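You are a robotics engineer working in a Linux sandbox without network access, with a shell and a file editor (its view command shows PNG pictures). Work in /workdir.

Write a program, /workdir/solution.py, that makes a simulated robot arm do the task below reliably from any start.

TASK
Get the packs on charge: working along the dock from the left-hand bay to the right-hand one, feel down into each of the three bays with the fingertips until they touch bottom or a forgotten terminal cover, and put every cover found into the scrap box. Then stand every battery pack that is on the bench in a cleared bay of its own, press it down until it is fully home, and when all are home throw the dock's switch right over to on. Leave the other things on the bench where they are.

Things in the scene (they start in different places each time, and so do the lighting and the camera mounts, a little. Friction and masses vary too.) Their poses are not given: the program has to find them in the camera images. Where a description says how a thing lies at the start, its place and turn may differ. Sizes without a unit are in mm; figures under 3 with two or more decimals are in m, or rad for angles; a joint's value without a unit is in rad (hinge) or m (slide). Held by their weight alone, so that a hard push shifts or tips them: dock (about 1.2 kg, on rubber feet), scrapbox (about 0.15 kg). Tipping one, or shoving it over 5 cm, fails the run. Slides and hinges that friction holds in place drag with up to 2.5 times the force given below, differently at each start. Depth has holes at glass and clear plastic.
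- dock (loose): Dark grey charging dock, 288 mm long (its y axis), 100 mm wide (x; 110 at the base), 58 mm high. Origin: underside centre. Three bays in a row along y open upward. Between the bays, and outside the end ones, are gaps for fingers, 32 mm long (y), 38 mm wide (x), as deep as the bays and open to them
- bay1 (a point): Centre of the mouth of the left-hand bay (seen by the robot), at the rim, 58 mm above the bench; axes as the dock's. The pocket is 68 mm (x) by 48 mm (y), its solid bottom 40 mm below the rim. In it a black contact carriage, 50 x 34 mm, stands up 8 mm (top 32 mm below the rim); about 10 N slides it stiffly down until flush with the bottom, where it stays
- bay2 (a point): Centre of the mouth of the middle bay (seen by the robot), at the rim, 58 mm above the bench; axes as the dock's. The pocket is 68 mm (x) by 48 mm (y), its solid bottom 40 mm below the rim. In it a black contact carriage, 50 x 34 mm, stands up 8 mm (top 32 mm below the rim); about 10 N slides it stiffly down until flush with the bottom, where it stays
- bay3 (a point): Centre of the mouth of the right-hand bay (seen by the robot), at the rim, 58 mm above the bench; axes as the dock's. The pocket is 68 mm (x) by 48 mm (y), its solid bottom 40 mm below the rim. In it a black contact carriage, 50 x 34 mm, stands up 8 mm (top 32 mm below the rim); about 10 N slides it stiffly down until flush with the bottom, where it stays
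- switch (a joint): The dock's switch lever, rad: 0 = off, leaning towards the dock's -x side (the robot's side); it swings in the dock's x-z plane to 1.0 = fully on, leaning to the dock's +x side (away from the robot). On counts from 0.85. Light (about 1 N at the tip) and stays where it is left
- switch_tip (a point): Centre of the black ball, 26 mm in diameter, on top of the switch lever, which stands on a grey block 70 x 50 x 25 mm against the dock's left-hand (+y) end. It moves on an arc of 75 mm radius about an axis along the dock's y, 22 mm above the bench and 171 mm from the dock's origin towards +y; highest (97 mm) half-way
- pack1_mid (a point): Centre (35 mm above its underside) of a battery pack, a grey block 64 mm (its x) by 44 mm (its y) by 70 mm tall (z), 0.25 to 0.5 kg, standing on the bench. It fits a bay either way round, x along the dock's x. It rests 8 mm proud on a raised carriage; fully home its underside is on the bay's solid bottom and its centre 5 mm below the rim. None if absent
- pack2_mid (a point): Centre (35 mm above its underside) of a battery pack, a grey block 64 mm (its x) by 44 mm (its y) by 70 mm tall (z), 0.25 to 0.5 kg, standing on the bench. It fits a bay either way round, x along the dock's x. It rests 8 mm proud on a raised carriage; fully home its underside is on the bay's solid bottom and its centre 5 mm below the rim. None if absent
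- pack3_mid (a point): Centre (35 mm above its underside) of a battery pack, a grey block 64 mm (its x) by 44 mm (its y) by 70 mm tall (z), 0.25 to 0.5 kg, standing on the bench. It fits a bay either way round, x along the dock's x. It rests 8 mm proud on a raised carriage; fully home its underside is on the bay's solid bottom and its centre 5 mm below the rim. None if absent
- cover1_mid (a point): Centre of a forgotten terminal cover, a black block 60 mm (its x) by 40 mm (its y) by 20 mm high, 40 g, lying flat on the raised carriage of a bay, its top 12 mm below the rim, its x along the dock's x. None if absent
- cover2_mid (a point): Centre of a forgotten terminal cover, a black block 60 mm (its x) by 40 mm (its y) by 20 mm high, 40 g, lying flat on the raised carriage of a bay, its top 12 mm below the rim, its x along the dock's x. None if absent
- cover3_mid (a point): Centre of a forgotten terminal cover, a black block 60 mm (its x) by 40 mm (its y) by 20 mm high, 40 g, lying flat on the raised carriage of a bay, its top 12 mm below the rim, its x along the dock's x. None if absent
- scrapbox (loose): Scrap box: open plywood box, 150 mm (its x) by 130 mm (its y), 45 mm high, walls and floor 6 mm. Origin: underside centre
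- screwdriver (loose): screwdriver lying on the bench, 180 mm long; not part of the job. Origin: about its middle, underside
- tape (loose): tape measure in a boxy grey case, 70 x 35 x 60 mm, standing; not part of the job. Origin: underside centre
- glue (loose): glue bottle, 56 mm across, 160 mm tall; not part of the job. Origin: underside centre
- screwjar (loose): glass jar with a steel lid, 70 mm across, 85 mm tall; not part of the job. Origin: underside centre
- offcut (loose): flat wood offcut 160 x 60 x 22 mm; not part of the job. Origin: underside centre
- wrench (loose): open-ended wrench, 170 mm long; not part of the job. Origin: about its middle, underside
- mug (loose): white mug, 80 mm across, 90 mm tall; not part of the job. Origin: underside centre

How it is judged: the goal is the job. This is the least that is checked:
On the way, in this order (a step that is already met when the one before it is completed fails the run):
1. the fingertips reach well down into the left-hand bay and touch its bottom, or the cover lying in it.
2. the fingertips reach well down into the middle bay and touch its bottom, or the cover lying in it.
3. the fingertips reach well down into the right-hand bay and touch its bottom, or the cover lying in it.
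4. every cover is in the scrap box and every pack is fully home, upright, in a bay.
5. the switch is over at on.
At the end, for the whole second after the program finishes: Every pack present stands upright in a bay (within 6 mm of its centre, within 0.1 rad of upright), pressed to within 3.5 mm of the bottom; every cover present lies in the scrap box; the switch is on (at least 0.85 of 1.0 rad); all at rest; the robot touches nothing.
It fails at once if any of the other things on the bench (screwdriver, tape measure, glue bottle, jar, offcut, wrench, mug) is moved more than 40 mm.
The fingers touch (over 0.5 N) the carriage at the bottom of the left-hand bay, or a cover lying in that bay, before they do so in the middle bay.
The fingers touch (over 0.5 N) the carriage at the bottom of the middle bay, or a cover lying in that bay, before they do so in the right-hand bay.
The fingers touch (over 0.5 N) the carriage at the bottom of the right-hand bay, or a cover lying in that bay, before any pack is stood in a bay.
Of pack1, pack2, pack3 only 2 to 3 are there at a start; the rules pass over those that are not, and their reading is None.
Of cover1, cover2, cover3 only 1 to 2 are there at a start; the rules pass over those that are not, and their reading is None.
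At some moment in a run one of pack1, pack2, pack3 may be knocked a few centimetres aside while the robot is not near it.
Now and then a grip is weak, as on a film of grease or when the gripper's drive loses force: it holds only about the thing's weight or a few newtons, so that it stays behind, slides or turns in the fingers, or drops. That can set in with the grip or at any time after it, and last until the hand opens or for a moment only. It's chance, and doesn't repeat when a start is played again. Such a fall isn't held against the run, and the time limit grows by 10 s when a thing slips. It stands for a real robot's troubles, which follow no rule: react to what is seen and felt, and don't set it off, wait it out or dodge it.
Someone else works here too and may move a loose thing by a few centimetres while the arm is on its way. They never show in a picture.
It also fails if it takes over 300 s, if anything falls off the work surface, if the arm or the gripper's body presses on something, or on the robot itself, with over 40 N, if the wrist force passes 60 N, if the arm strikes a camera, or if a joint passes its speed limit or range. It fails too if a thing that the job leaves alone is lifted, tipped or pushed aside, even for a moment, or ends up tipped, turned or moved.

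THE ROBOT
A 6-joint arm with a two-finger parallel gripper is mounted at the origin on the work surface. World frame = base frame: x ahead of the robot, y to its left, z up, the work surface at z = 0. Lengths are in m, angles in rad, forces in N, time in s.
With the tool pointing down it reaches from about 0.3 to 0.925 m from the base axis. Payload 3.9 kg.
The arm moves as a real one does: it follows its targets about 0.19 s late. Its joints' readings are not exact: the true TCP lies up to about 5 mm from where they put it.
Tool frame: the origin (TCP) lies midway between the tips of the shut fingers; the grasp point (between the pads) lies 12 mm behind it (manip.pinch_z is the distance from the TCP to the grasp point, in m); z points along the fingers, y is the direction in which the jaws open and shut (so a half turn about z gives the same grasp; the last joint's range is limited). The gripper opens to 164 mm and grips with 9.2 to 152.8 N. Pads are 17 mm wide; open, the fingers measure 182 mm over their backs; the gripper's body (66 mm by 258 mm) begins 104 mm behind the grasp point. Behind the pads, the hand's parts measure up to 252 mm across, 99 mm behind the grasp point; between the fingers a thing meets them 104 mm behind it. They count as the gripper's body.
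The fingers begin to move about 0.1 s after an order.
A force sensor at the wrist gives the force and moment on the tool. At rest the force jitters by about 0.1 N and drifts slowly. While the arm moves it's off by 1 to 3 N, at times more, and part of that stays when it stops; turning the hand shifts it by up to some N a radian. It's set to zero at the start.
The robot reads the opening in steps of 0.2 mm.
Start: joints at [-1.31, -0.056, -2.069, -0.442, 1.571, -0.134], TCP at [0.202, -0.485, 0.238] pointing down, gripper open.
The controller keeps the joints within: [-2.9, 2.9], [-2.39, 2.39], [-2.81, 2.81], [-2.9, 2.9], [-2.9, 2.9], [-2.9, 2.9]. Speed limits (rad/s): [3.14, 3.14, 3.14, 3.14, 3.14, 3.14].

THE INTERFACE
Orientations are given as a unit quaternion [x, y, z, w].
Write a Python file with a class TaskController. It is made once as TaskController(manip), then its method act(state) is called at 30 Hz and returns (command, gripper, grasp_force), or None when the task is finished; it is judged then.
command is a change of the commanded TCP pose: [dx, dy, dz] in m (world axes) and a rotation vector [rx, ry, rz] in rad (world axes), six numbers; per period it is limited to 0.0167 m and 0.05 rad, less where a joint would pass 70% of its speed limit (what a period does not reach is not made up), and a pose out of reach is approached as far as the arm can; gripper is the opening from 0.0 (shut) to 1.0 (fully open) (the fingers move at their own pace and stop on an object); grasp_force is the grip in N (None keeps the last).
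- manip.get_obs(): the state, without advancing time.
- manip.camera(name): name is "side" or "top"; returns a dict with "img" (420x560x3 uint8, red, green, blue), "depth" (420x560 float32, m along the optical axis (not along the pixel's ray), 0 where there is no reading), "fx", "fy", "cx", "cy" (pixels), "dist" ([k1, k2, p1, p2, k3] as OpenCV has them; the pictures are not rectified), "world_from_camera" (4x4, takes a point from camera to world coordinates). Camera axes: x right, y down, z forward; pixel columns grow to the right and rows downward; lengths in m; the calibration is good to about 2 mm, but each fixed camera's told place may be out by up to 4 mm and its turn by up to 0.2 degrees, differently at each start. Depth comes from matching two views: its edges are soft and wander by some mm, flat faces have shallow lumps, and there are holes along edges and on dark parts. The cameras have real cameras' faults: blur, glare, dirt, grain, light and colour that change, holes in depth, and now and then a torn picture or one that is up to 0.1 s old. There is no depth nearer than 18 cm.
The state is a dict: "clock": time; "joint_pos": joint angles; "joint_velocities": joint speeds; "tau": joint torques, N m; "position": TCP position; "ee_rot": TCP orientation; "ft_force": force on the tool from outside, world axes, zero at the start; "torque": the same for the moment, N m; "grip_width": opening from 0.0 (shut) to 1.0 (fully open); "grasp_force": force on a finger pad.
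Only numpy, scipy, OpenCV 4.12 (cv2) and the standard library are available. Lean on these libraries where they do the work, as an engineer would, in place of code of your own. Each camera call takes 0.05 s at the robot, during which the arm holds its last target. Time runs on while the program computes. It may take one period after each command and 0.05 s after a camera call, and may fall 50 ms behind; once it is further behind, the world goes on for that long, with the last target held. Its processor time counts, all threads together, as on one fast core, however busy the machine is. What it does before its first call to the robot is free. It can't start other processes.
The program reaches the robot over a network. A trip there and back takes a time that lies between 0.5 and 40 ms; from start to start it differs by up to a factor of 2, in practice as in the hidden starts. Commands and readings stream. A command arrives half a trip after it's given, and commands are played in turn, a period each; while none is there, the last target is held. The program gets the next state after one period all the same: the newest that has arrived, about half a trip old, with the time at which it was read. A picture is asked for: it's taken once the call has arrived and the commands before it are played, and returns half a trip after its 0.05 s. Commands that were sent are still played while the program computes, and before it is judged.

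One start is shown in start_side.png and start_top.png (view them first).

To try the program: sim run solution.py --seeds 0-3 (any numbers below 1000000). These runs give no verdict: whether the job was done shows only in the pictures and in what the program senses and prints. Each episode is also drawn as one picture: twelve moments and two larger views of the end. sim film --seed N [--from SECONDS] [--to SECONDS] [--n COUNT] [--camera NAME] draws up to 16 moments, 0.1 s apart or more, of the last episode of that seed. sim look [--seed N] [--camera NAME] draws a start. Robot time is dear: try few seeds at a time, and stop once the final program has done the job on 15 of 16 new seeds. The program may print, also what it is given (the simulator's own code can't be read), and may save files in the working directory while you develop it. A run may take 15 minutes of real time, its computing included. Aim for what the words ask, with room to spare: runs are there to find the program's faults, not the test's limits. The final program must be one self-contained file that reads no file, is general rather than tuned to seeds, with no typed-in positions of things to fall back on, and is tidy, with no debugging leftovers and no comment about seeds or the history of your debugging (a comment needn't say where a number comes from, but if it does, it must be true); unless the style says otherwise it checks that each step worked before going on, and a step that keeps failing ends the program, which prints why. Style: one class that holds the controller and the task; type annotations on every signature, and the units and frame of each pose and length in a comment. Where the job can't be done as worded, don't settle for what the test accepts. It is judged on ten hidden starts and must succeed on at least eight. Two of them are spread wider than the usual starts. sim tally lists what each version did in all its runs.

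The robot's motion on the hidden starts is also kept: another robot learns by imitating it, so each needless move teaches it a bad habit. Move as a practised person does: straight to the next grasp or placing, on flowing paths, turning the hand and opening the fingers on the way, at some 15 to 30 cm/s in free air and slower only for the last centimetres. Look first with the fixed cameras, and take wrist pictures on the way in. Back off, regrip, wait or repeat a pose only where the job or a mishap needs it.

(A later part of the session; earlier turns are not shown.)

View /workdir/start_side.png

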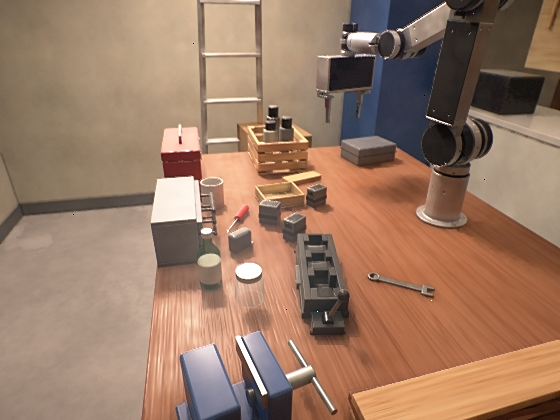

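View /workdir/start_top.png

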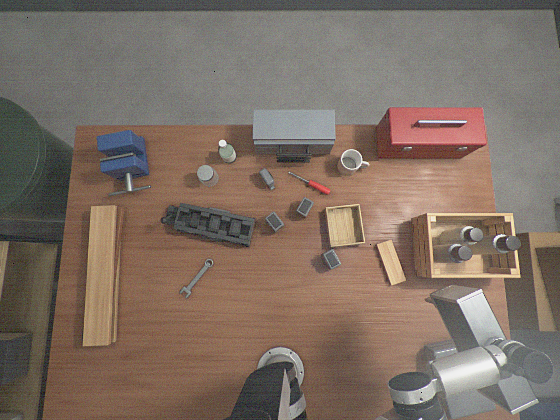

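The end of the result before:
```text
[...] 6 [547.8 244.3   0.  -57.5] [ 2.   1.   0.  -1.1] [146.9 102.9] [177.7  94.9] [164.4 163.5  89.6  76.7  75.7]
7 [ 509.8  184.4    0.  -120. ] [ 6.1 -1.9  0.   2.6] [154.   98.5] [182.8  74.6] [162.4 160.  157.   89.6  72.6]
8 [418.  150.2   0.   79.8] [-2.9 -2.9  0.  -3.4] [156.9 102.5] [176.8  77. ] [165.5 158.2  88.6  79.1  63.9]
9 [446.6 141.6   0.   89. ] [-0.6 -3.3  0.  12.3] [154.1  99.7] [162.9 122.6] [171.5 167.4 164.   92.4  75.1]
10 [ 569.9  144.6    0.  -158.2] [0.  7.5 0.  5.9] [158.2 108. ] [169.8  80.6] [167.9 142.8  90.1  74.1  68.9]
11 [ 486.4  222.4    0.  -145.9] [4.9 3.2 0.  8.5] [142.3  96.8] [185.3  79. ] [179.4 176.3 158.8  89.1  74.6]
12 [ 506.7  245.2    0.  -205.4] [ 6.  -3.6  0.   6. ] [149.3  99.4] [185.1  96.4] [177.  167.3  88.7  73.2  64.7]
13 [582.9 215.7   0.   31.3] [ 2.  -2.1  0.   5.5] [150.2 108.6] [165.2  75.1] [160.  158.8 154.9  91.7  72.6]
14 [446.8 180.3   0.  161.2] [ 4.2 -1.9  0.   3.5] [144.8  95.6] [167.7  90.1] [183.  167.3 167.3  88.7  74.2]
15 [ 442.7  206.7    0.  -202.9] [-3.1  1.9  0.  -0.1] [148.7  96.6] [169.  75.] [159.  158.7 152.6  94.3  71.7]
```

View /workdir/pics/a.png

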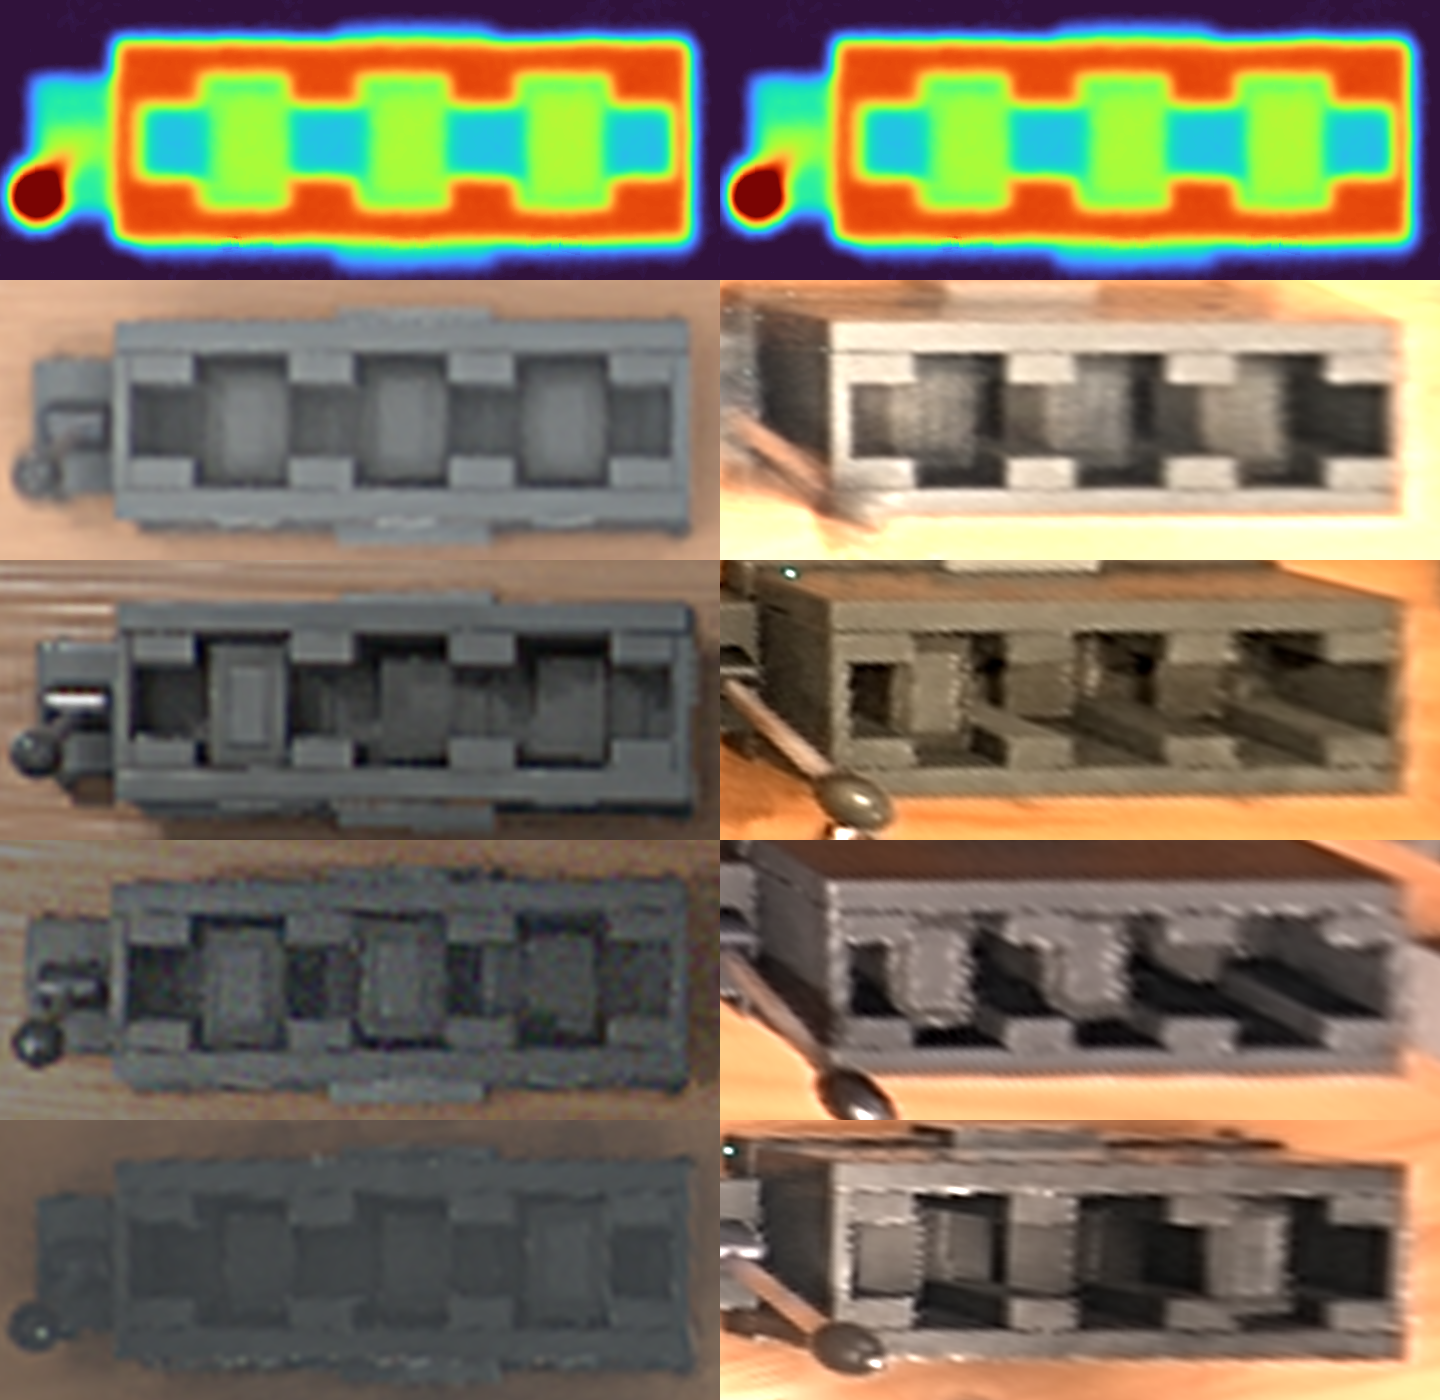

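```bash
cd /workdir; cat > exp_tail.py <<'E'
import pickle,os
from collections import deque
class TaskController:
    def __init__(s,m):
        s.m=m; s.path=deque(); s.grip=1.; s.F=40; s.q=None; s.g=s.run(); s.log=[]; s.pics=[]; s.tag=''
    def act(s,st):
        s.st=st
        if s.q is None:
            R=Rotation.from_quat(st['ee_rot']).as_matrix(); s.q=np.r_[st['position'],np.arctan2(R[1,0],R[0,0])]
        try: next(s.g)
        except StopIteration:
            pickle.dump((s.log,s.pics,s.info),open('data/e_%d.pkl'%round(s.info['dock'][0]*1000),'wb')); return None
        q=s.path.popleft() if s.path else s.q; d=q-s.q; s.q=q; s.log.append((s.tag,q.copy(),s.grip,st))
        return np.r_[d[:3],0,0,d[3]],s.grip,s.F
    def line(s,p,v,smooth=True):
        a=s.path[-1] if s.path else s.q; n=int(np.linalg.norm((p-a)*[1,1,1,.25])/v*30*(1.5 if smooth else 1))+2
        for t in np.arange(1,n+1)/n: s.path.append(a+(p-a)*(t*t*(3-2*t) if smooth else t))
    def wait(s,n=0):
        while s.path: yield
        for _ in range(n): yield
    def pic(s):
        s.pics.append((s.tag,s.m.get_obs(),s.m.camera('side'),s.m.camera('top')))
    def touch(s,p,v,th=3):
        f0=s.st['ft_force']; s.line(p,v,False)
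        while s.path:
            yield
            if np.linalg.norm(s.st['ft_force']-f0)>th:
                s.path.clear(); print(s.tag,'touch',s.loc(s.st['position'])); break
        yield from s.wait(12)
    def loc(s,p): d=s.info['dock']; return np.round((p-d[:3])@rz(d[3])*1e3,1)
    def run(s):
        d={k:[s.m.camera(k) for _ in range(3)] for k in('top','side')}
        D={k:med(d[k]) for k in d}; cam={k:mkcam(d[k][0],D[k]) for k in D}
        a=search(cam['top'],D['top'],DOCK,.058,.007)[0][0]; a=fit(cam['top'],D['top'],DOCK,a,it=2)[0]
        pk=[fit(cam['top'],D['top'],PACK,p,it=3)[0] for p,sc in search(cam['top'],D['top'],PACK,.07,.005,k=2)]
        s.info=dict(dock=a,first=d,packs=pk)
        W=lambda x,y,z,a=a:np.r_[rz(a[3])@[x,y,z]+a[:3],a[3]]
        s.grip=0; s.line(W(0,.08,.13),.28); yield from s.wait(10); s.pic()
        for y in(.08,0,-.08):
            s.tag='bay%g'%y; s.line(W(0,y,.075),.2); yield from s.wait(8); s.pic()
            s.line(W(0,y,.058),.1); yield from s.wait(0)
            yield from s.touch(W(0,y,.015),.02); s.pic()
            s.line(W(0,y,.052),.1); yield from s.wait(8)
            if y:
              for sx in(1,-1):
                s.tag='x%g %g'%(y,sx); s.line(W(sx*.016,y,.052),.1); yield from s.wait(8); yield from s.touch(W(sx*.036,y,.052),.008,1.5)
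              for sy in(1,-1):
                s.tag='y%g %g'%(y,sy); s.line(W(-.016,y,.052),.1); s.line(W(-.016,y+sy*.006,.052),.1); yield from s.wait(8); yield from s.touch(W(-.016,y+sy*.026,.052),.008,1.5)
            s.line(W(0,y,.075),.1)
        s.tag='pack'; p=min(pk,key=lambda p:abs(p[3])); s.grip=.07/.164
        s.line(W(0,-.08,.14),.2); s.line(W(0,0,.14,p),.28); yield from s.wait(8); s.pic()
        s.line(W(0,0,.09,p),.2); yield from s.wait(8); s.pic()
        s.line(W(0,0,.042,p),.1); yield from s.wait(8); s.pic(); s.tag='close'; s.grip=0; s.F=60; yield from s.wait(25)
        s.tag='lift'; s.line(W(0,0,.15,p),.2); yield from s.wait(8); s.pic()
        s.line(W(0,0,.15),.28); s.line(W(0,0,.11),.2); yield from s.wait(8); s.pic()
        for dx,dy in((.008,0),(0,.008),(-.008,-.008)):
            s.tag='rim %g %g'%(dx,dy); s.line(W(dx,dy,.108),.1); yield from s.wait(8); yield from s.touch(W(dx,dy,.09),.012)
        s.line(W(0,0,.12),.1); yield from s.wait(8)
E
cat per.py exp_tail.py > exp.py; sim run exp.py --seeds 0-1; ls pics data/e*
```

```text
seed 0: ran (58.18 s, 1.91 s of it while the program computed)
  peaks (forces smoothed over 0.04 s; joint_speed as a share of its limit): {'wrist_N': 31.7, 'joint_speed': 0.27}; upsets: ['pack1 knocked at 52.8 s']
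  printed:
    bay0.08 touch [ 0.2 80.  29.1]
    x0.08 1 touch [25.1 79.8 52.2]
    x0.08 -1 touch [-25.6  79.8  52.3]
    y0.08 1 touch [-15.9  96.   52.2]
    y0.08 -1 touch [-16.   66.9  52.4]
    bay0 touch [ 0.2 -0.1 29. ]
    bay-0.08 touch [  0.4 -80.   48.8]
    x-0.08 1 touch [ 24.  -80.1  52.3]
    x-0.08 -1 touch [-26.6 -80.2  52.4]
    y-0.08 1 touch [-15.9 -65.6  52.3]
    y-0.08 -1 touch [-15.9 -95.2  52.3]
    rim 0.008 0 touch [ 8.200e+00 -1.000e-01  1.014e+02]
    rim 0 0.008 touch [  0.4   8.  101.4]
    rim -0.008 -0.008 touch [ -7.7  -8.1 101.2]
seed 1: ran (57.85 s, 1.98 s of it while the program computed)
  peaks (forces smoothed over 0.04 s; joint_speed as a share of its limit): {'wrist_N': 28.01, 'joint_speed': 0.29}; upsets: ['pack3 knocked at 46.6 s']
  printed:
    bay0.08 touch [ 0.1 79.9 49.3]
    x0.08 1 touch [31.2 79.8 52.2]
    x0.08 -1 touch [-20.2  79.8  52.3]
    y0.08 1 touch [-16.   92.5  52.3]
    y0.08 -1 touch [-16.   63.1  52.3]
    bay0 touch [ 0.1 -0.2 49.3]
    bay-0.08 touch [  0.1 -80.2  29.1]
    x-0.08 1 touch [ 29.9 -80.2  52.3]
    x-0.08 -1 touch [-20.7 -80.2  52.3]
    y-0.08 1 touch [-16.  -68.9  52.3]
    y-0.08 -1 touch [-16.  -98.4  52.3]
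    rim 0.008 0 touch [  8.3  -0.2 101.8]
    rim 0 0.008 touch [ -0.    7.8 101.9]
    rim -0.008 -0.008 touch [ -8.   -8.2 101.9]
seed 0 drawn, picture: /workdir/pics/film_18_0.png
seed 1 drawn, picture: /workdir/pics/film_18_1.png
2 run
data/e_530.pkl
data/e_572.pkl

pics:
a.png
all.png
film_18_0.png
film_18_1.png
side.png
top.png
```

View /workdir/pics/film_18_0.png

```bash
cd /workdir; cat > t2.py <<'E'
import pickle,numpy as np,cv2
np.set_printoptions(precision=2,suppress=True,linewidth=200)
log,pics,info=pickle.load(open('data/e_530.pkl','rb'))
def show(tag,a,b,step=1):
    L=[l for l in log if l[0]==tag]; print(tag,len(L))
    for t,q,g,s in L[a:b:step]: print('%.2f'%s['clock'],q[:3]*1e3,(s['position']-q[:3])*1e3,s['ft_force'],s['torque']*100,'%.1f %.1f'%(s['grip_width']*164,s['grasp_force']))
show('',0,None,8); show('bay0.08',0,60,4); show('bay0.08',68,100); show('close',0,None,2); show('lift',0,None,8)
for t in('rim 0.008 0','rim 0 0.008'): show(t,-22,None,2)
show('rim -0.008 -0.008',28,60,2)
ims=[np.hstack([cv2.resize(p[2]['img'][60:340,160:440],None,fx=1.7,fy=1.7),cv2.resize(p[3]['img'][90:370,120:400],None,fx=1.7,fy=1.7)])[...,::-1] for p in [pics[i] for i in(1,2,6,7,9,11)]]
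cv2.imwrite('pics/a.png',np.vstack([np.hstack(ims[k:k+2]) for k in(0,2,4)]))
E
python t2.py
```

View /workdir/pics/a.png

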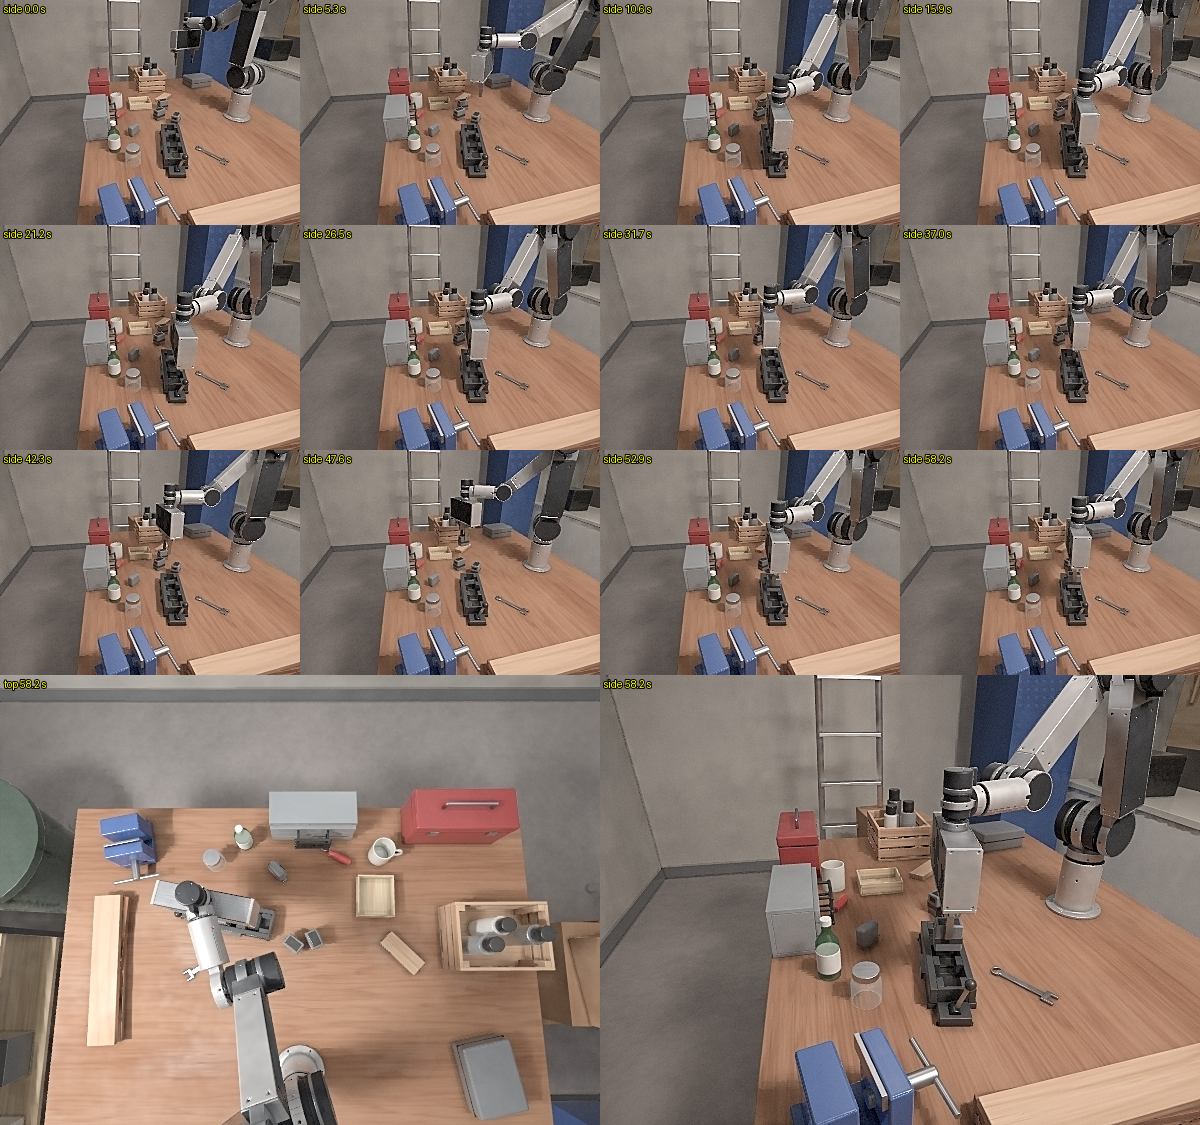

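```text
 159
0.00 [ 201.92 -484.36  238.19] [-0.05 -0.11  0.01] [0. 0. 0.] [-0.   -0.04  0.02] 163.9 0.0
2.58 [ 205.49 -475.96  237.07] [-3.19 -8.1   1.62] [-0.28 -0.58  0.5 ] [-5.61  2.04 -0.58] 147.8 0.0
2.84 [ 214.29 -455.25  234.3 ] [ -7.41 -17.81   2.77] [-0.39 -0.6   0.07] [-4.09  3.26 -0.39] 108.4 0.0
3.11 [ 227.68 -423.72  230.09] [-11.12 -26.77   3.96] [ 0.57  0.6  -0.17] [-2.91  2.54 -0.23] 68.7 0.0
3.38 [ 245.03 -382.89  224.63] [-14.35 -34.65   5.05] [-0.89 -0.94 -0.53] [-1.96  1.69  0.2 ] 28.9 0.0
3.64 [ 265.7  -334.26  218.13] [-16.98 -41.38   6.03] [-1.39 -0.32 -1.71] [-1.39  1.79 -0.33] 0.7 0.0
3.91 [ 289.04 -279.33  210.79] [-18.94 -47.13   7.06] [ 0.6  -0.09 -0.72] [-1.25  1.5  -0.3 ] 0.4 0.0
4.17 [ 314.42 -219.6   202.81] [-20.53 -51.29   7.59] [-0.27 -1.68  0.29] [0.09 1.3  0.29] 0.4 0.0
4.44 [ 341.2  -156.58  194.39] [-21.96 -53.86   7.55] [-0.45 -0.41 -0.17] [-0.89  0.84 -0.04] 0.4 0.0
4.71 [368.73 -91.78 185.74] [-22.55 -55.66   8.1 ] [-0.99 -1.32  0.64] [ 0.26 -0.1   0.36] 0.4 0.0
4.97 [396.39 -26.69 177.04] [-22.69 -56.14   8.38] [ 0.18 -1.06  0.52] [ 0.61 -2.22  0.57] 0.4 0.0
5.24 [423.52  37.17 168.51] [-23.5  -55.01   7.23] [ 0.2  -1.77  0.5 ] [ 2.06 -0.18  0.74] 0.4 0.0
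5.51 [449.5   98.31 160.34] [-22.75 -52.91   7.14] [-1.21 -1.29  0.75] [ 2.24 -0.31  0.42] 0.4 0.0
5.78 [473.68 155.21 152.73] [-21.41 -49.41   6.82] [-0.32 -1.34  0.19] [3.34 0.41 0.39] 0.4 0.0
6.04 [495.43 206.39 145.9 ] [-19.5  -44.51   6.23] [ 0.42 -0.23  0.65] [3.63 0.03 0.8 ] 0.4 0.0
6.31 [514.09 250.32 140.03] [-17.02 -38.27   5.39] [-1.88 -0.99 -0.17] [ 5.05 -0.84  0.32] 0.4 0.0
6.58 [529.05 285.51 135.33] [-13.58 -30.58   4.64] [-1.67 -0.38  0.07] [ 6.7  -0.55 -0.43] 0.4 0.0
6.84 [539.65 310.45 131.99] [ -9.18 -21.63   3.34] [ 0.1  -0.32  0.61] [ 6.68 -1.56  0.45] 0.4 0.0
7.11 [545.25 323.65 130.23] [ -4.78 -11.57   1.83] [-0.82  0.76  0.42] [ 7.34 -0.57  0.72] 0.4 0.0
7.38 [545.98 325.37 130.  ] [-0.76 -2.06  0.54] [-0.39  0.23 -0.09] [ 5.58 -0.23  0.79] 0.4 0.0
bay0.08 116
7.61 [545.98 325.37 129.2 ] [-0.02 -0.38  1.15] [-0.5  -0.02 -0.19] [ 2.91 -0.17  0.63] 0.4 0.0
7.88 [545.98 325.37 113.97] [ 0.01 -0.22 16.01] [-0.94 -0.01  0.33] [-0.38  7.03  0.81] 0.4 0.0
8.01 [545.98 325.37  91.03] [ 1.22  0.37 32.93] [-0.92 -0.53  1.52] [ 4.   -0.53  0.96] 0.4 0.0
8.14 [545.98 325.37  75.8 ] [ 0.85  0.21 30.3 ] [-1.72 -0.63  0.17] [3.16 1.19 0.62] 0.4 0.0
8.28 [545.98 325.37  75.  ] [ 0.33 -0.03 12.27] [-0.4  -0.07 -1.48] [3.66 0.54 0.47] 0.4 0.0
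8.41 [545.98 325.37  75.  ] [ 0.06 -0.15  3.3 ] [-0.91 -0.21 -0.63] [2.86 1.27 0.25] 0.4 0.0
8.68 [545.98 325.37  70.59] [ 0.27 -0.06  5.21] [-0.69 -0.23 -0.13] [2.84 0.47 0.48] 0.4 0.0
8.81 [545.98 325.37  60.15] [ 0.41  0.01 13.95] [-0.46  0.03  0.56] [3.29 0.59 0.49] 0.4 0.0
8.94 [545.98 325.37  56.7 ] [ 0.2  -0.09 10.02] [-1.62 -0.58 -0.33] [2.63 1.16 0.75] 0.4 0.0
9.07 [545.98 325.37  54.09] [-0.15 -0.25  5.88] [-0.95 -0.58 -0.16] [2.15 1.64 0.47] 0.4 0.0
9.21 [545.98 325.37  51.48] [ 0.01 -0.17  4.98] [-1.04 -0.63 -0.37] [3.2  0.71 0.17] 0.4 0.0
9.34 [545.98 325.37  48.88] [ 0.08 -0.14  4.84] [-0.34  0.08  0.01] [ 3.46 -0.02  0.07] 0.4 0.0
9.47 [545.98 325.37  46.27] [ 0.08 -0.14  4.79] [-0.62 -0.46  0.19] [1.63 0.5  0.21] 0.4 0.0
9.61 [545.98 325.37  43.67] [ 0.07 -0.15  4.76] [-0.19 -0.41  0.62] [1.92 1.01 0.68] 0.4 0.0
9.74 [545.98 325.37  41.06] [ 0.06 -0.15  4.74] [-0.67 -0.3  -0.02] [2.97 0.54 0.81] 0.4 0.0
bay0.08 116
10.14 [545.98 325.37  33.24] [ 0.05 -0.15  4.72] [-0.44  0.37 -0.31] [3.44 0.14 0.71] 0.4 0.0
10.18 [545.98 325.37  32.59] [ 0.05 -0.16  4.72] [-0.69  0.25  0.04] [2.15 0.93 0.29] 0.4 0.0
10.21 [545.98 325.37  31.94] [ 0.05 -0.16  4.72] [-1.12  0.11 -0.16] [2.58 0.87 0.53] 0.4 0.0
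10.24 [545.98 325.37  31.29] [ 0.05 -0.15  4.72] [-1.24  0.26  0.23] [2.49 0.24 0.62] 0.4 0.0
10.28 [545.98 325.37  30.64] [ 0.05 -0.16  4.72] [-1.07 -0.56  0.04] [1.07 0.86 0.34] 0.4 0.0
10.31 [545.98 325.37  29.98] [ 0.05 -0.15  4.72] [-0.67 -0.5   0.05] [ 2.8   0.78 -0.02] 0.4 0.0
10.34 [545.98 325.37  29.33] [ 0.05 -0.16  4.72] [-0.8  -0.35 -0.18] [2.65 1.34 0.68] 0.4 0.0
10.38 [545.98 325.37  28.68] [ 0.05 -0.15  4.72] [-0.77 -0.31 -0.08] [3.22 1.31 0.39] 0.4 0.0
10.41 [545.98 325.37  28.03] [ 0.05 -0.16  4.72] [-1.11  0.18  0.19] [3.13 1.22 0.19] 0.4 0.0
10.44 [545.98 325.37  27.38] [ 0.05 -0.16  4.72] [-0.88  0.46  0.02] [3.08 0.95 1.03] 0.4 0.0
10.47 [545.98 325.37  26.73] [ 0.05 -0.15  4.72] [-0.39  0.07  0.11] [3.47 0.28 0.76] 0.4 0.0
10.51 [545.98 325.37  26.08] [ 0.05 -0.16  4.72] [-0.68 -0.27  0.19] [3.59 1.31 0.13] 0.4 0.0
10.54 [545.98 325.37  25.42] [ 0.05 -0.15  4.72] [-0.35 -0.29  0.2 ] [2.64 1.37 0.26] 0.4 0.0
10.57 [545.98 325.37  24.77] [ 0.05 -0.15  4.72] [-0.78 -0.26  0.33] [3.17 0.7  0.69] 0.4 0.0
10.61 [545.98 325.37  24.77] [ 0.22 -0.08  4.3 ] [-7.07 -3.73 10.86] [-93.33 189.04   1.09] 0.4 4.9
10.64 [545.98 325.37  24.77] [ 0.2  -0.09  3.76] [-6.49 -3.91  9.83] [-82.03 166.36   0.48] 0.4 4.9
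10.68 [545.98 325.37  24.77] [ 0.21 -0.09  3.18] [-6.61 -3.49 10.47] [-82.72 171.59   0.8 ] 0.4 4.9
10.71 [545.98 325.37  24.77] [ 0.2  -0.09  2.61] [-6.44 -3.39 10.08] [-79.92 163.64   1.17] 0.4 4.9
10.74 [545.98 325.37  24.77] [ 0.2  -0.09  2.13] [-6.36 -3.33  9.85] [-77.79 161.51   0.39] 0.4 4.9
10.78 [545.98 325.37  24.77] [ 0.2  -0.09  1.75] [-6.84 -3.24  9.8 ] [-77.05 160.72   1.19] 0.4 4.8
10.81 [545.98 325.37  24.77] [ 0.2  -0.09  1.46] [-6.66 -3.28  9.7 ] [-76.9  160.63   0.69] 0.4 4.8
10.84 [545.98 325.37  24.77] [ 0.2  -0.09  1.25] [-6.62 -3.16  9.52] [-77.56 161.16   1.09] 0.4 4.8
10.88 [545.98 325.37  24.77] [ 0.21 -0.09  1.1 ] [-6.61 -3.05  9.7 ] [-77.37 161.25   1.24] 0.4 4.8
10.91 [545.98 325.37  24.77] [ 0.2  -0.09  0.99] [-6.36 -3.06  9.63] [-77.67 161.8    0.18] 0.4 4.8
10.94 [545.98 325.37  24.77] [ 0.2  -0.08  0.92] [-6.56 -3.07  9.55] [-78.31 163.03   0.37] 0.4 4.8
10.97 [545.98 325.37  24.77] [ 0.2  -0.09  0.86] [-6.56 -3.09  9.59] [-78.53 163.02   1.18] 0.4 4.8
11.01 [545.98 325.37  25.17] [ 0.2  -0.08  0.43] [-6.57 -2.99  9.51] [-78.42 163.08   1.23] 0.4 4.8
11.18 [545.98 325.37  26.28] [ 0.21 -0.09 -0.75] [-6.76 -3.07  9.45] [-79.06 164.3    0.38] 0.4 4.7
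11.21 [545.98 325.37  27.99] [ 0.21 -0.09 -2.46] [-6.66 -2.99  9.41] [-79.44 163.8    0.59] 0.4 4.7
11.24 [545.98 325.37  30.17] [ 0.21 -0.09 -4.65] [-6.64 -3.02  9.37] [-79.48 164.53   0.43] 0.4 4.7
11.28 [545.98 325.37  32.71] [ 0.2  -0.09 -7.19] [-6.73 -3.02  9.4 ] [-79.38 163.21   0.89] 0.4 4.7
11.31 [545.98 325.37  35.49] [ 0.15 -0.11 -9.9 ] [-3.71 -1.64  4.23] [-37.34  83.18   1.31] 0.4 2.2
close 25
45.42 [ 453.42 -193.99   42.  ] [ 0.03 -0.17  0.92] [-1.01 -0.49 -0.08] [-0.07  1.87  0.59] 70.1 0.0
45.62 [ 453.42 -193.99   42.  ] [ 0.11 -0.21  0.49] [-0.91 -0.5   0.04] [0.34 1.76 0.87] 70.1 0.0
45.69 [ 453.42 -193.99   42.  ] [ 0.1  -0.2   0.44] [-1.17 -0.54  0.07] [0.62 2.31 0.94] 69.4 0.0
45.76 [ 453.42 -193.99   42.  ] [ 0.1  -0.18  0.4 ] [-1.06 -0.34  0.12] [0.34 1.77 1.17] 62.9 0.0
45.83 [ 453.42 -193.99   42.  ] [ 0.09 -0.17  0.37] [-0.95 -0.45  0.14] [1.25 1.59 0.69] 54.0 0.0
45.89 [ 453.42 -193.99   42.  ] [ 0.11 -0.21  0.39] [-3.75 -0.84  3.09] [44.79 75.35 -0.89] 44.1 5.0
45.96 [ 453.42 -193.99   42.  ] [ 0.13 -0.2   0.4 ] [-0.75 -0.16  0.68] [-0.79 -3.36  2.37] 43.7 59.7
46.02 [ 453.42 -193.99   42.  ] [ 0.12 -0.2   0.4 ] [-0.96 -0.14  0.82] [ 0.53 -1.48  1.86] 43.7 59.7
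46.09 [ 453.42 -193.99   42.  ] [ 0.13 -0.2   0.4 ] [-0.92 -0.15  0.88] [ 0.96 -1.17  2.04] 43.7 59.7
46.16 [ 453.42 -193.99   42.  ] [ 0.13 -0.2   0.4 ] [-0.88 -0.09  0.75] [ 0.08 -1.69  2.83] 43.7 59.7
46.23 [ 453.42 -193.99   42.  ] [ 0.12 -0.19  0.39] [-1.23  0.09  2.07] [8.   7.75 2.31] 43.7 59.7
46.29 [ 453.42 -193.99   42.  ] [ 0.13 -0.2   0.39] [-1.35  0.22  2.47] [ 9.53 10.95  2.34] 43.7 59.7
46.36 [ 453.42 -193.99   42.  ] [ 0.13 -0.19  0.39] [-1.47  0.32  2.78] [10.7  13.25  2.78] 43.7 59.7
lift 128
46.39 [ 453.42 -193.99   42.47] [ 0.13 -0.2  -0.08] [-1.52  0.3   2.96] [10.9  14.38  2.37] 43.7 59.7
46.66 [ 453.42 -193.99   71.86] [ -1.76   0.95 -26.61] [-1.53  0.7  -4.71] [4.45 7.32 1.12] 43.7 59.7
46.92 [ 453.42 -193.99  120.14] [ -0.89   0.42 -41.38] [-0.61  1.36 -2.93] [ 0.15 -1.06  0.95] 43.7 59.7
47.19 [ 453.42 -193.99  149.53] [ -0.41   0.13 -25.53] [-0.3  -0.43 -2.71] [0.16 0.35 1.23] 43.7 59.7
47.46 [ 453.42 -193.99  150.  ] [-0.47  0.17 -3.06] [-1.1  -0.22 -2.09] [-0.25  1.46  0.97] 43.7 59.7
47.86 [ 455.25 -183.46  150.  ] [ -1.9  -10.24   0.05] [-0.83 -0.88 -3.32] [-7.38  4.41  1.04] 43.7 59.7
48.12 [ 461.17 -149.23  150.  ] [ -4.45 -29.41   0.79] [-0.77 -0.95 -3.99] [-9.87  4.2   1.76] 43.7 59.7
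48.39 [470.17 -97.27 150.  ] [ -6.88 -44.37   0.73] [-0.23 -0.14 -3.2 ] [-7.31  1.24  0.88] 43.7 59.7
48.66 [481.17 -33.72 150.  ] [ -8.36 -54.39   0.73] [-0.81 -3.38 -2.46] [-3.63  0.09  0.56] 43.7 59.7
48.92 [493.11  35.22 150.  ] [-10.1  -58.95   0.33] [ 0.1  -2.07 -3.29] [-0.47 -0.04  1.06] 43.7 59.7
49.19 [504.91 103.39 150.  ] [ -9.91 -58.63   0.47] [-1.7   0.7  -3.11] [ 2.02 -0.1   0.34] 43.7 59.7
49.46 [515.51 164.62 150.  ] [ -9.   -52.91   0.52] [-0.65 -1.03 -2.31] [ 5.67 -0.86  0.71] 43.7 59.7
49.73 [523.84 212.73 150.  ] [ -7.28 -41.76   0.53] [-0.83 -0.82 -1.32] [ 9.26 -0.89  0.95] 43.7 59.7
49.99 [528.83 241.55 150.  ] [ -4.7  -25.23   0.48] [-0.1   0.97 -3.61] [12.69 -1.94  0.1 ] 43.7 59.7
50.26 [529.78 247.03 141.36] [-1.2  -5.46  9.06] [-0.4   0.9  -3.13] [14.18 -1.82  0.35] 43.7 59.7
50.52 [529.78 247.03 110.  ] [ 1.1  -0.17 23.25] [-2.09 -0.3  -3.73] [ 4.82 -1.64  0.78] 43.7 59.7
rim 0.008 0 49
51.83 [537.61 245.4  102.26] [0.77 0.13 3.52] [-0.66 -0.42 -2.91] [ 2.54 -1.03  0.77] 43.7 59.7
51.90 [537.61 245.4  101.49] [0.54 0.05 3.33] [-0.99 -0.08 -3.22] [2.27 1.05 1.07] 43.7 59.7
51.97 [537.61 245.4  100.72] [ 0.38 -0.01  3.19] [-1.07 -0.14 -3.29] [2.22 0.78 0.66] 43.7 59.7
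52.03 [537.61 245.4   99.96] [ 0.28 -0.05  3.1 ] [-0.87 -0.1  -2.99] [1.7  0.04 0.91] 43.7 59.7
52.10 [537.61 245.4   99.19] [ 0.2  -0.07  3.04] [-0.72  0.07 -3.14] [ 2.08 -0.17  0.96] 43.7 59.7
52.17 [537.61 245.4   98.81] [ 0.16 -0.09  2.62] [-2.74 -0.69  0.57] [-8.59 46.55  1.56] 43.7 59.7
52.23 [537.61 245.4   98.81] [ 0.62 -0.02  2.51] [-8.92 -3.06 12.45] [-82.39 227.33   3.79] 43.7 59.7
52.30 [537.61 245.4   98.81] [1.   0.07 2.46] [-11.53  -4.58  17.58] [-109.61  303.1     3.93] 43.7 59.7
52.37 [537.61 245.4   98.81] [1.22 0.12 2.43] [-12.92  -4.91  19.72] [-121.72  339.64    4.58] 43.7 59.7
52.43 [537.61 245.4   98.81] [1.34 0.16 2.42] [-13.59  -5.19  21.07] [-127.2   355.18    3.34] 43.7 59.7
52.50 [537.61 245.4   98.81] [1.39 0.17 2.41] [-13.68  -5.32  21.41] [-129.95  362.99    3.56] 43.7 59.7
rim 0 0.008 53
53.60 [531.4  254.86 101.87] [ 0.6  -0.02  3.63] [-0.93 -0.08 -3.71] [2.65 0.52 0.25] 43.7 59.7
53.67 [531.4  254.86 101.11] [ 0.42 -0.07  3.39] [-0.49  0.19 -3.11] [ 1.87 -0.01  0.62] 43.7 59.7
53.73 [531.4  254.86 100.34] [ 0.29 -0.1   3.22] [-0.96 -0.15 -2.97] [2.4  0.71 1.27] 43.7 59.7
53.80 [531.4  254.86  99.57] [ 0.21 -0.12  3.11] [-1.01 -0.05 -3.16] [1.82 0.26 0.6 ] 43.7 59.7
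53.87 [531.4  254.86  98.81] [ 0.15 -0.13  3.04] [-0.99 -0.41 -3.09] [ 2.16 -0.16  1.45] 43.7 59.7
53.93 [531.4  254.86  98.43] [ 0.37 -0.07  2.94] [-5.59 -2.94  7.61] [-72.58 137.38   2.85] 43.7 59.7
54.00 [531.4  254.86  98.43] [0.84 0.08 2.86] [-10.27  -4.82  16.2 ] [-127.87  264.18    6.26] 43.7 59.7
54.07 [531.4  254.86  98.43] [1.22 0.21 2.81] [-12.65  -5.97  21.58] [-153.84  333.95    8.33] 43.7 59.7
54.13 [531.4  254.86  98.43] [1.44 0.29 2.78] [-13.75  -6.59  23.78] [-167.34  368.36    9.06] 43.7 59.7
54.20 [531.4  254.86  98.43] [1.55 0.33 2.77] [-14.37  -6.63  24.87] [-173.88  384.68    9.26] 43.7 59.7
54.27 [531.4  254.86  98.43] [1.6  0.34 2.77] [-15.11  -7.18  26.15] [-188.44  407.23   10.15] 43.7 59.7
rim -0.008 -0.008 76
55.27 [520.32 240.81 104.17] [-0.02 -0.1   3.2 ] [-0.76  0.03 -2.86] [ 3.95 -1.48  0.59] 43.7 59.7
55.33 [520.32 240.81 103.4 ] [ 0.03 -0.11  3.3 ] [-0.58 -0.28 -2.68] [ 3.11 -0.91  0.33] 43.7 59.7
55.40 [520.32 240.81 102.64] [ 0.01 -0.14  3.22] [-0.65  0.1  -2.66] [ 3.34 -0.9   0.61] 43.7 59.7
55.47 [520.32 240.81 101.87] [ 0.   -0.15  3.12] [-0.6   0.04 -2.72] [ 3.12 -0.36  0.74] 43.7 59.7
55.53 [520.32 240.81 101.11] [ 0.   -0.16  3.05] [-0.64 -0.27 -3.09] [ 2.8  -0.33  0.82] 43.7 59.7
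55.60 [520.32 240.81 100.34] [ 0.01 -0.16  2.99] [-0.58 -0.28 -3.11] [ 2.34 -0.69  0.5 ] 43.7 59.7
55.67 [520.32 240.81  99.57] [ 0.01 -0.17  2.95] [-0.64 -0.37 -2.83] [ 2.74 -0.88  0.61] 43.7 59.7
55.73 [520.32 240.81  98.81] [ 0.02 -0.17  2.93] [-0.55 -0.28 -3.17] [ 2.32 -0.33  0.32] 43.7 59.7
55.80 [520.32 240.81  98.43] [ 0.27 -0.16  2.78] [-2.73 -1.48  2.88] [-31.35  67.7    8.14] 43.7 59.7
55.87 [520.32 240.81  98.43] [ 0.69 -0.17  2.5 ] [-6.04 -3.24 10.63] [-78.68 172.45  18.71] 43.7 59.6
55.93 [520.32 240.81  98.43] [ 1.01 -0.25  2.23] [-5.74 -4.41 12.27] [-94.83 188.11   0.4 ] 43.7 59.7
56.00 [520.32 240.81  98.43] [ 1.22 -0.28  2.09] [-7.   -5.14 15.09] [-113.23  235.73   -0.27] 43.7 59.7
56.07 [520.32 240.81  98.43] [ 1.32 -0.3   2.02] [-7.68 -5.51 16.32] [-121.95  258.86   -1.2 ] 43.7 59.7
56.13 [520.32 240.81  98.43] [ 1.42 -0.3   1.99] [-6.9  -5.08 15.21] [-110.68  230.83  -10.23] 43.7 59.8
56.20 [520.51 240.93  98.85] [ 1.26 -0.43  1.55] [-7.06 -5.26 15.5 ] [-114.61  237.81   -9.64] 43.7 59.8
56.27 [521.8  241.78 101.8 ] [-0.02 -1.28 -1.4 ] [-7.1  -5.34 15.61] [-116.23  240.45   -9.78] 43.7 59.8
```

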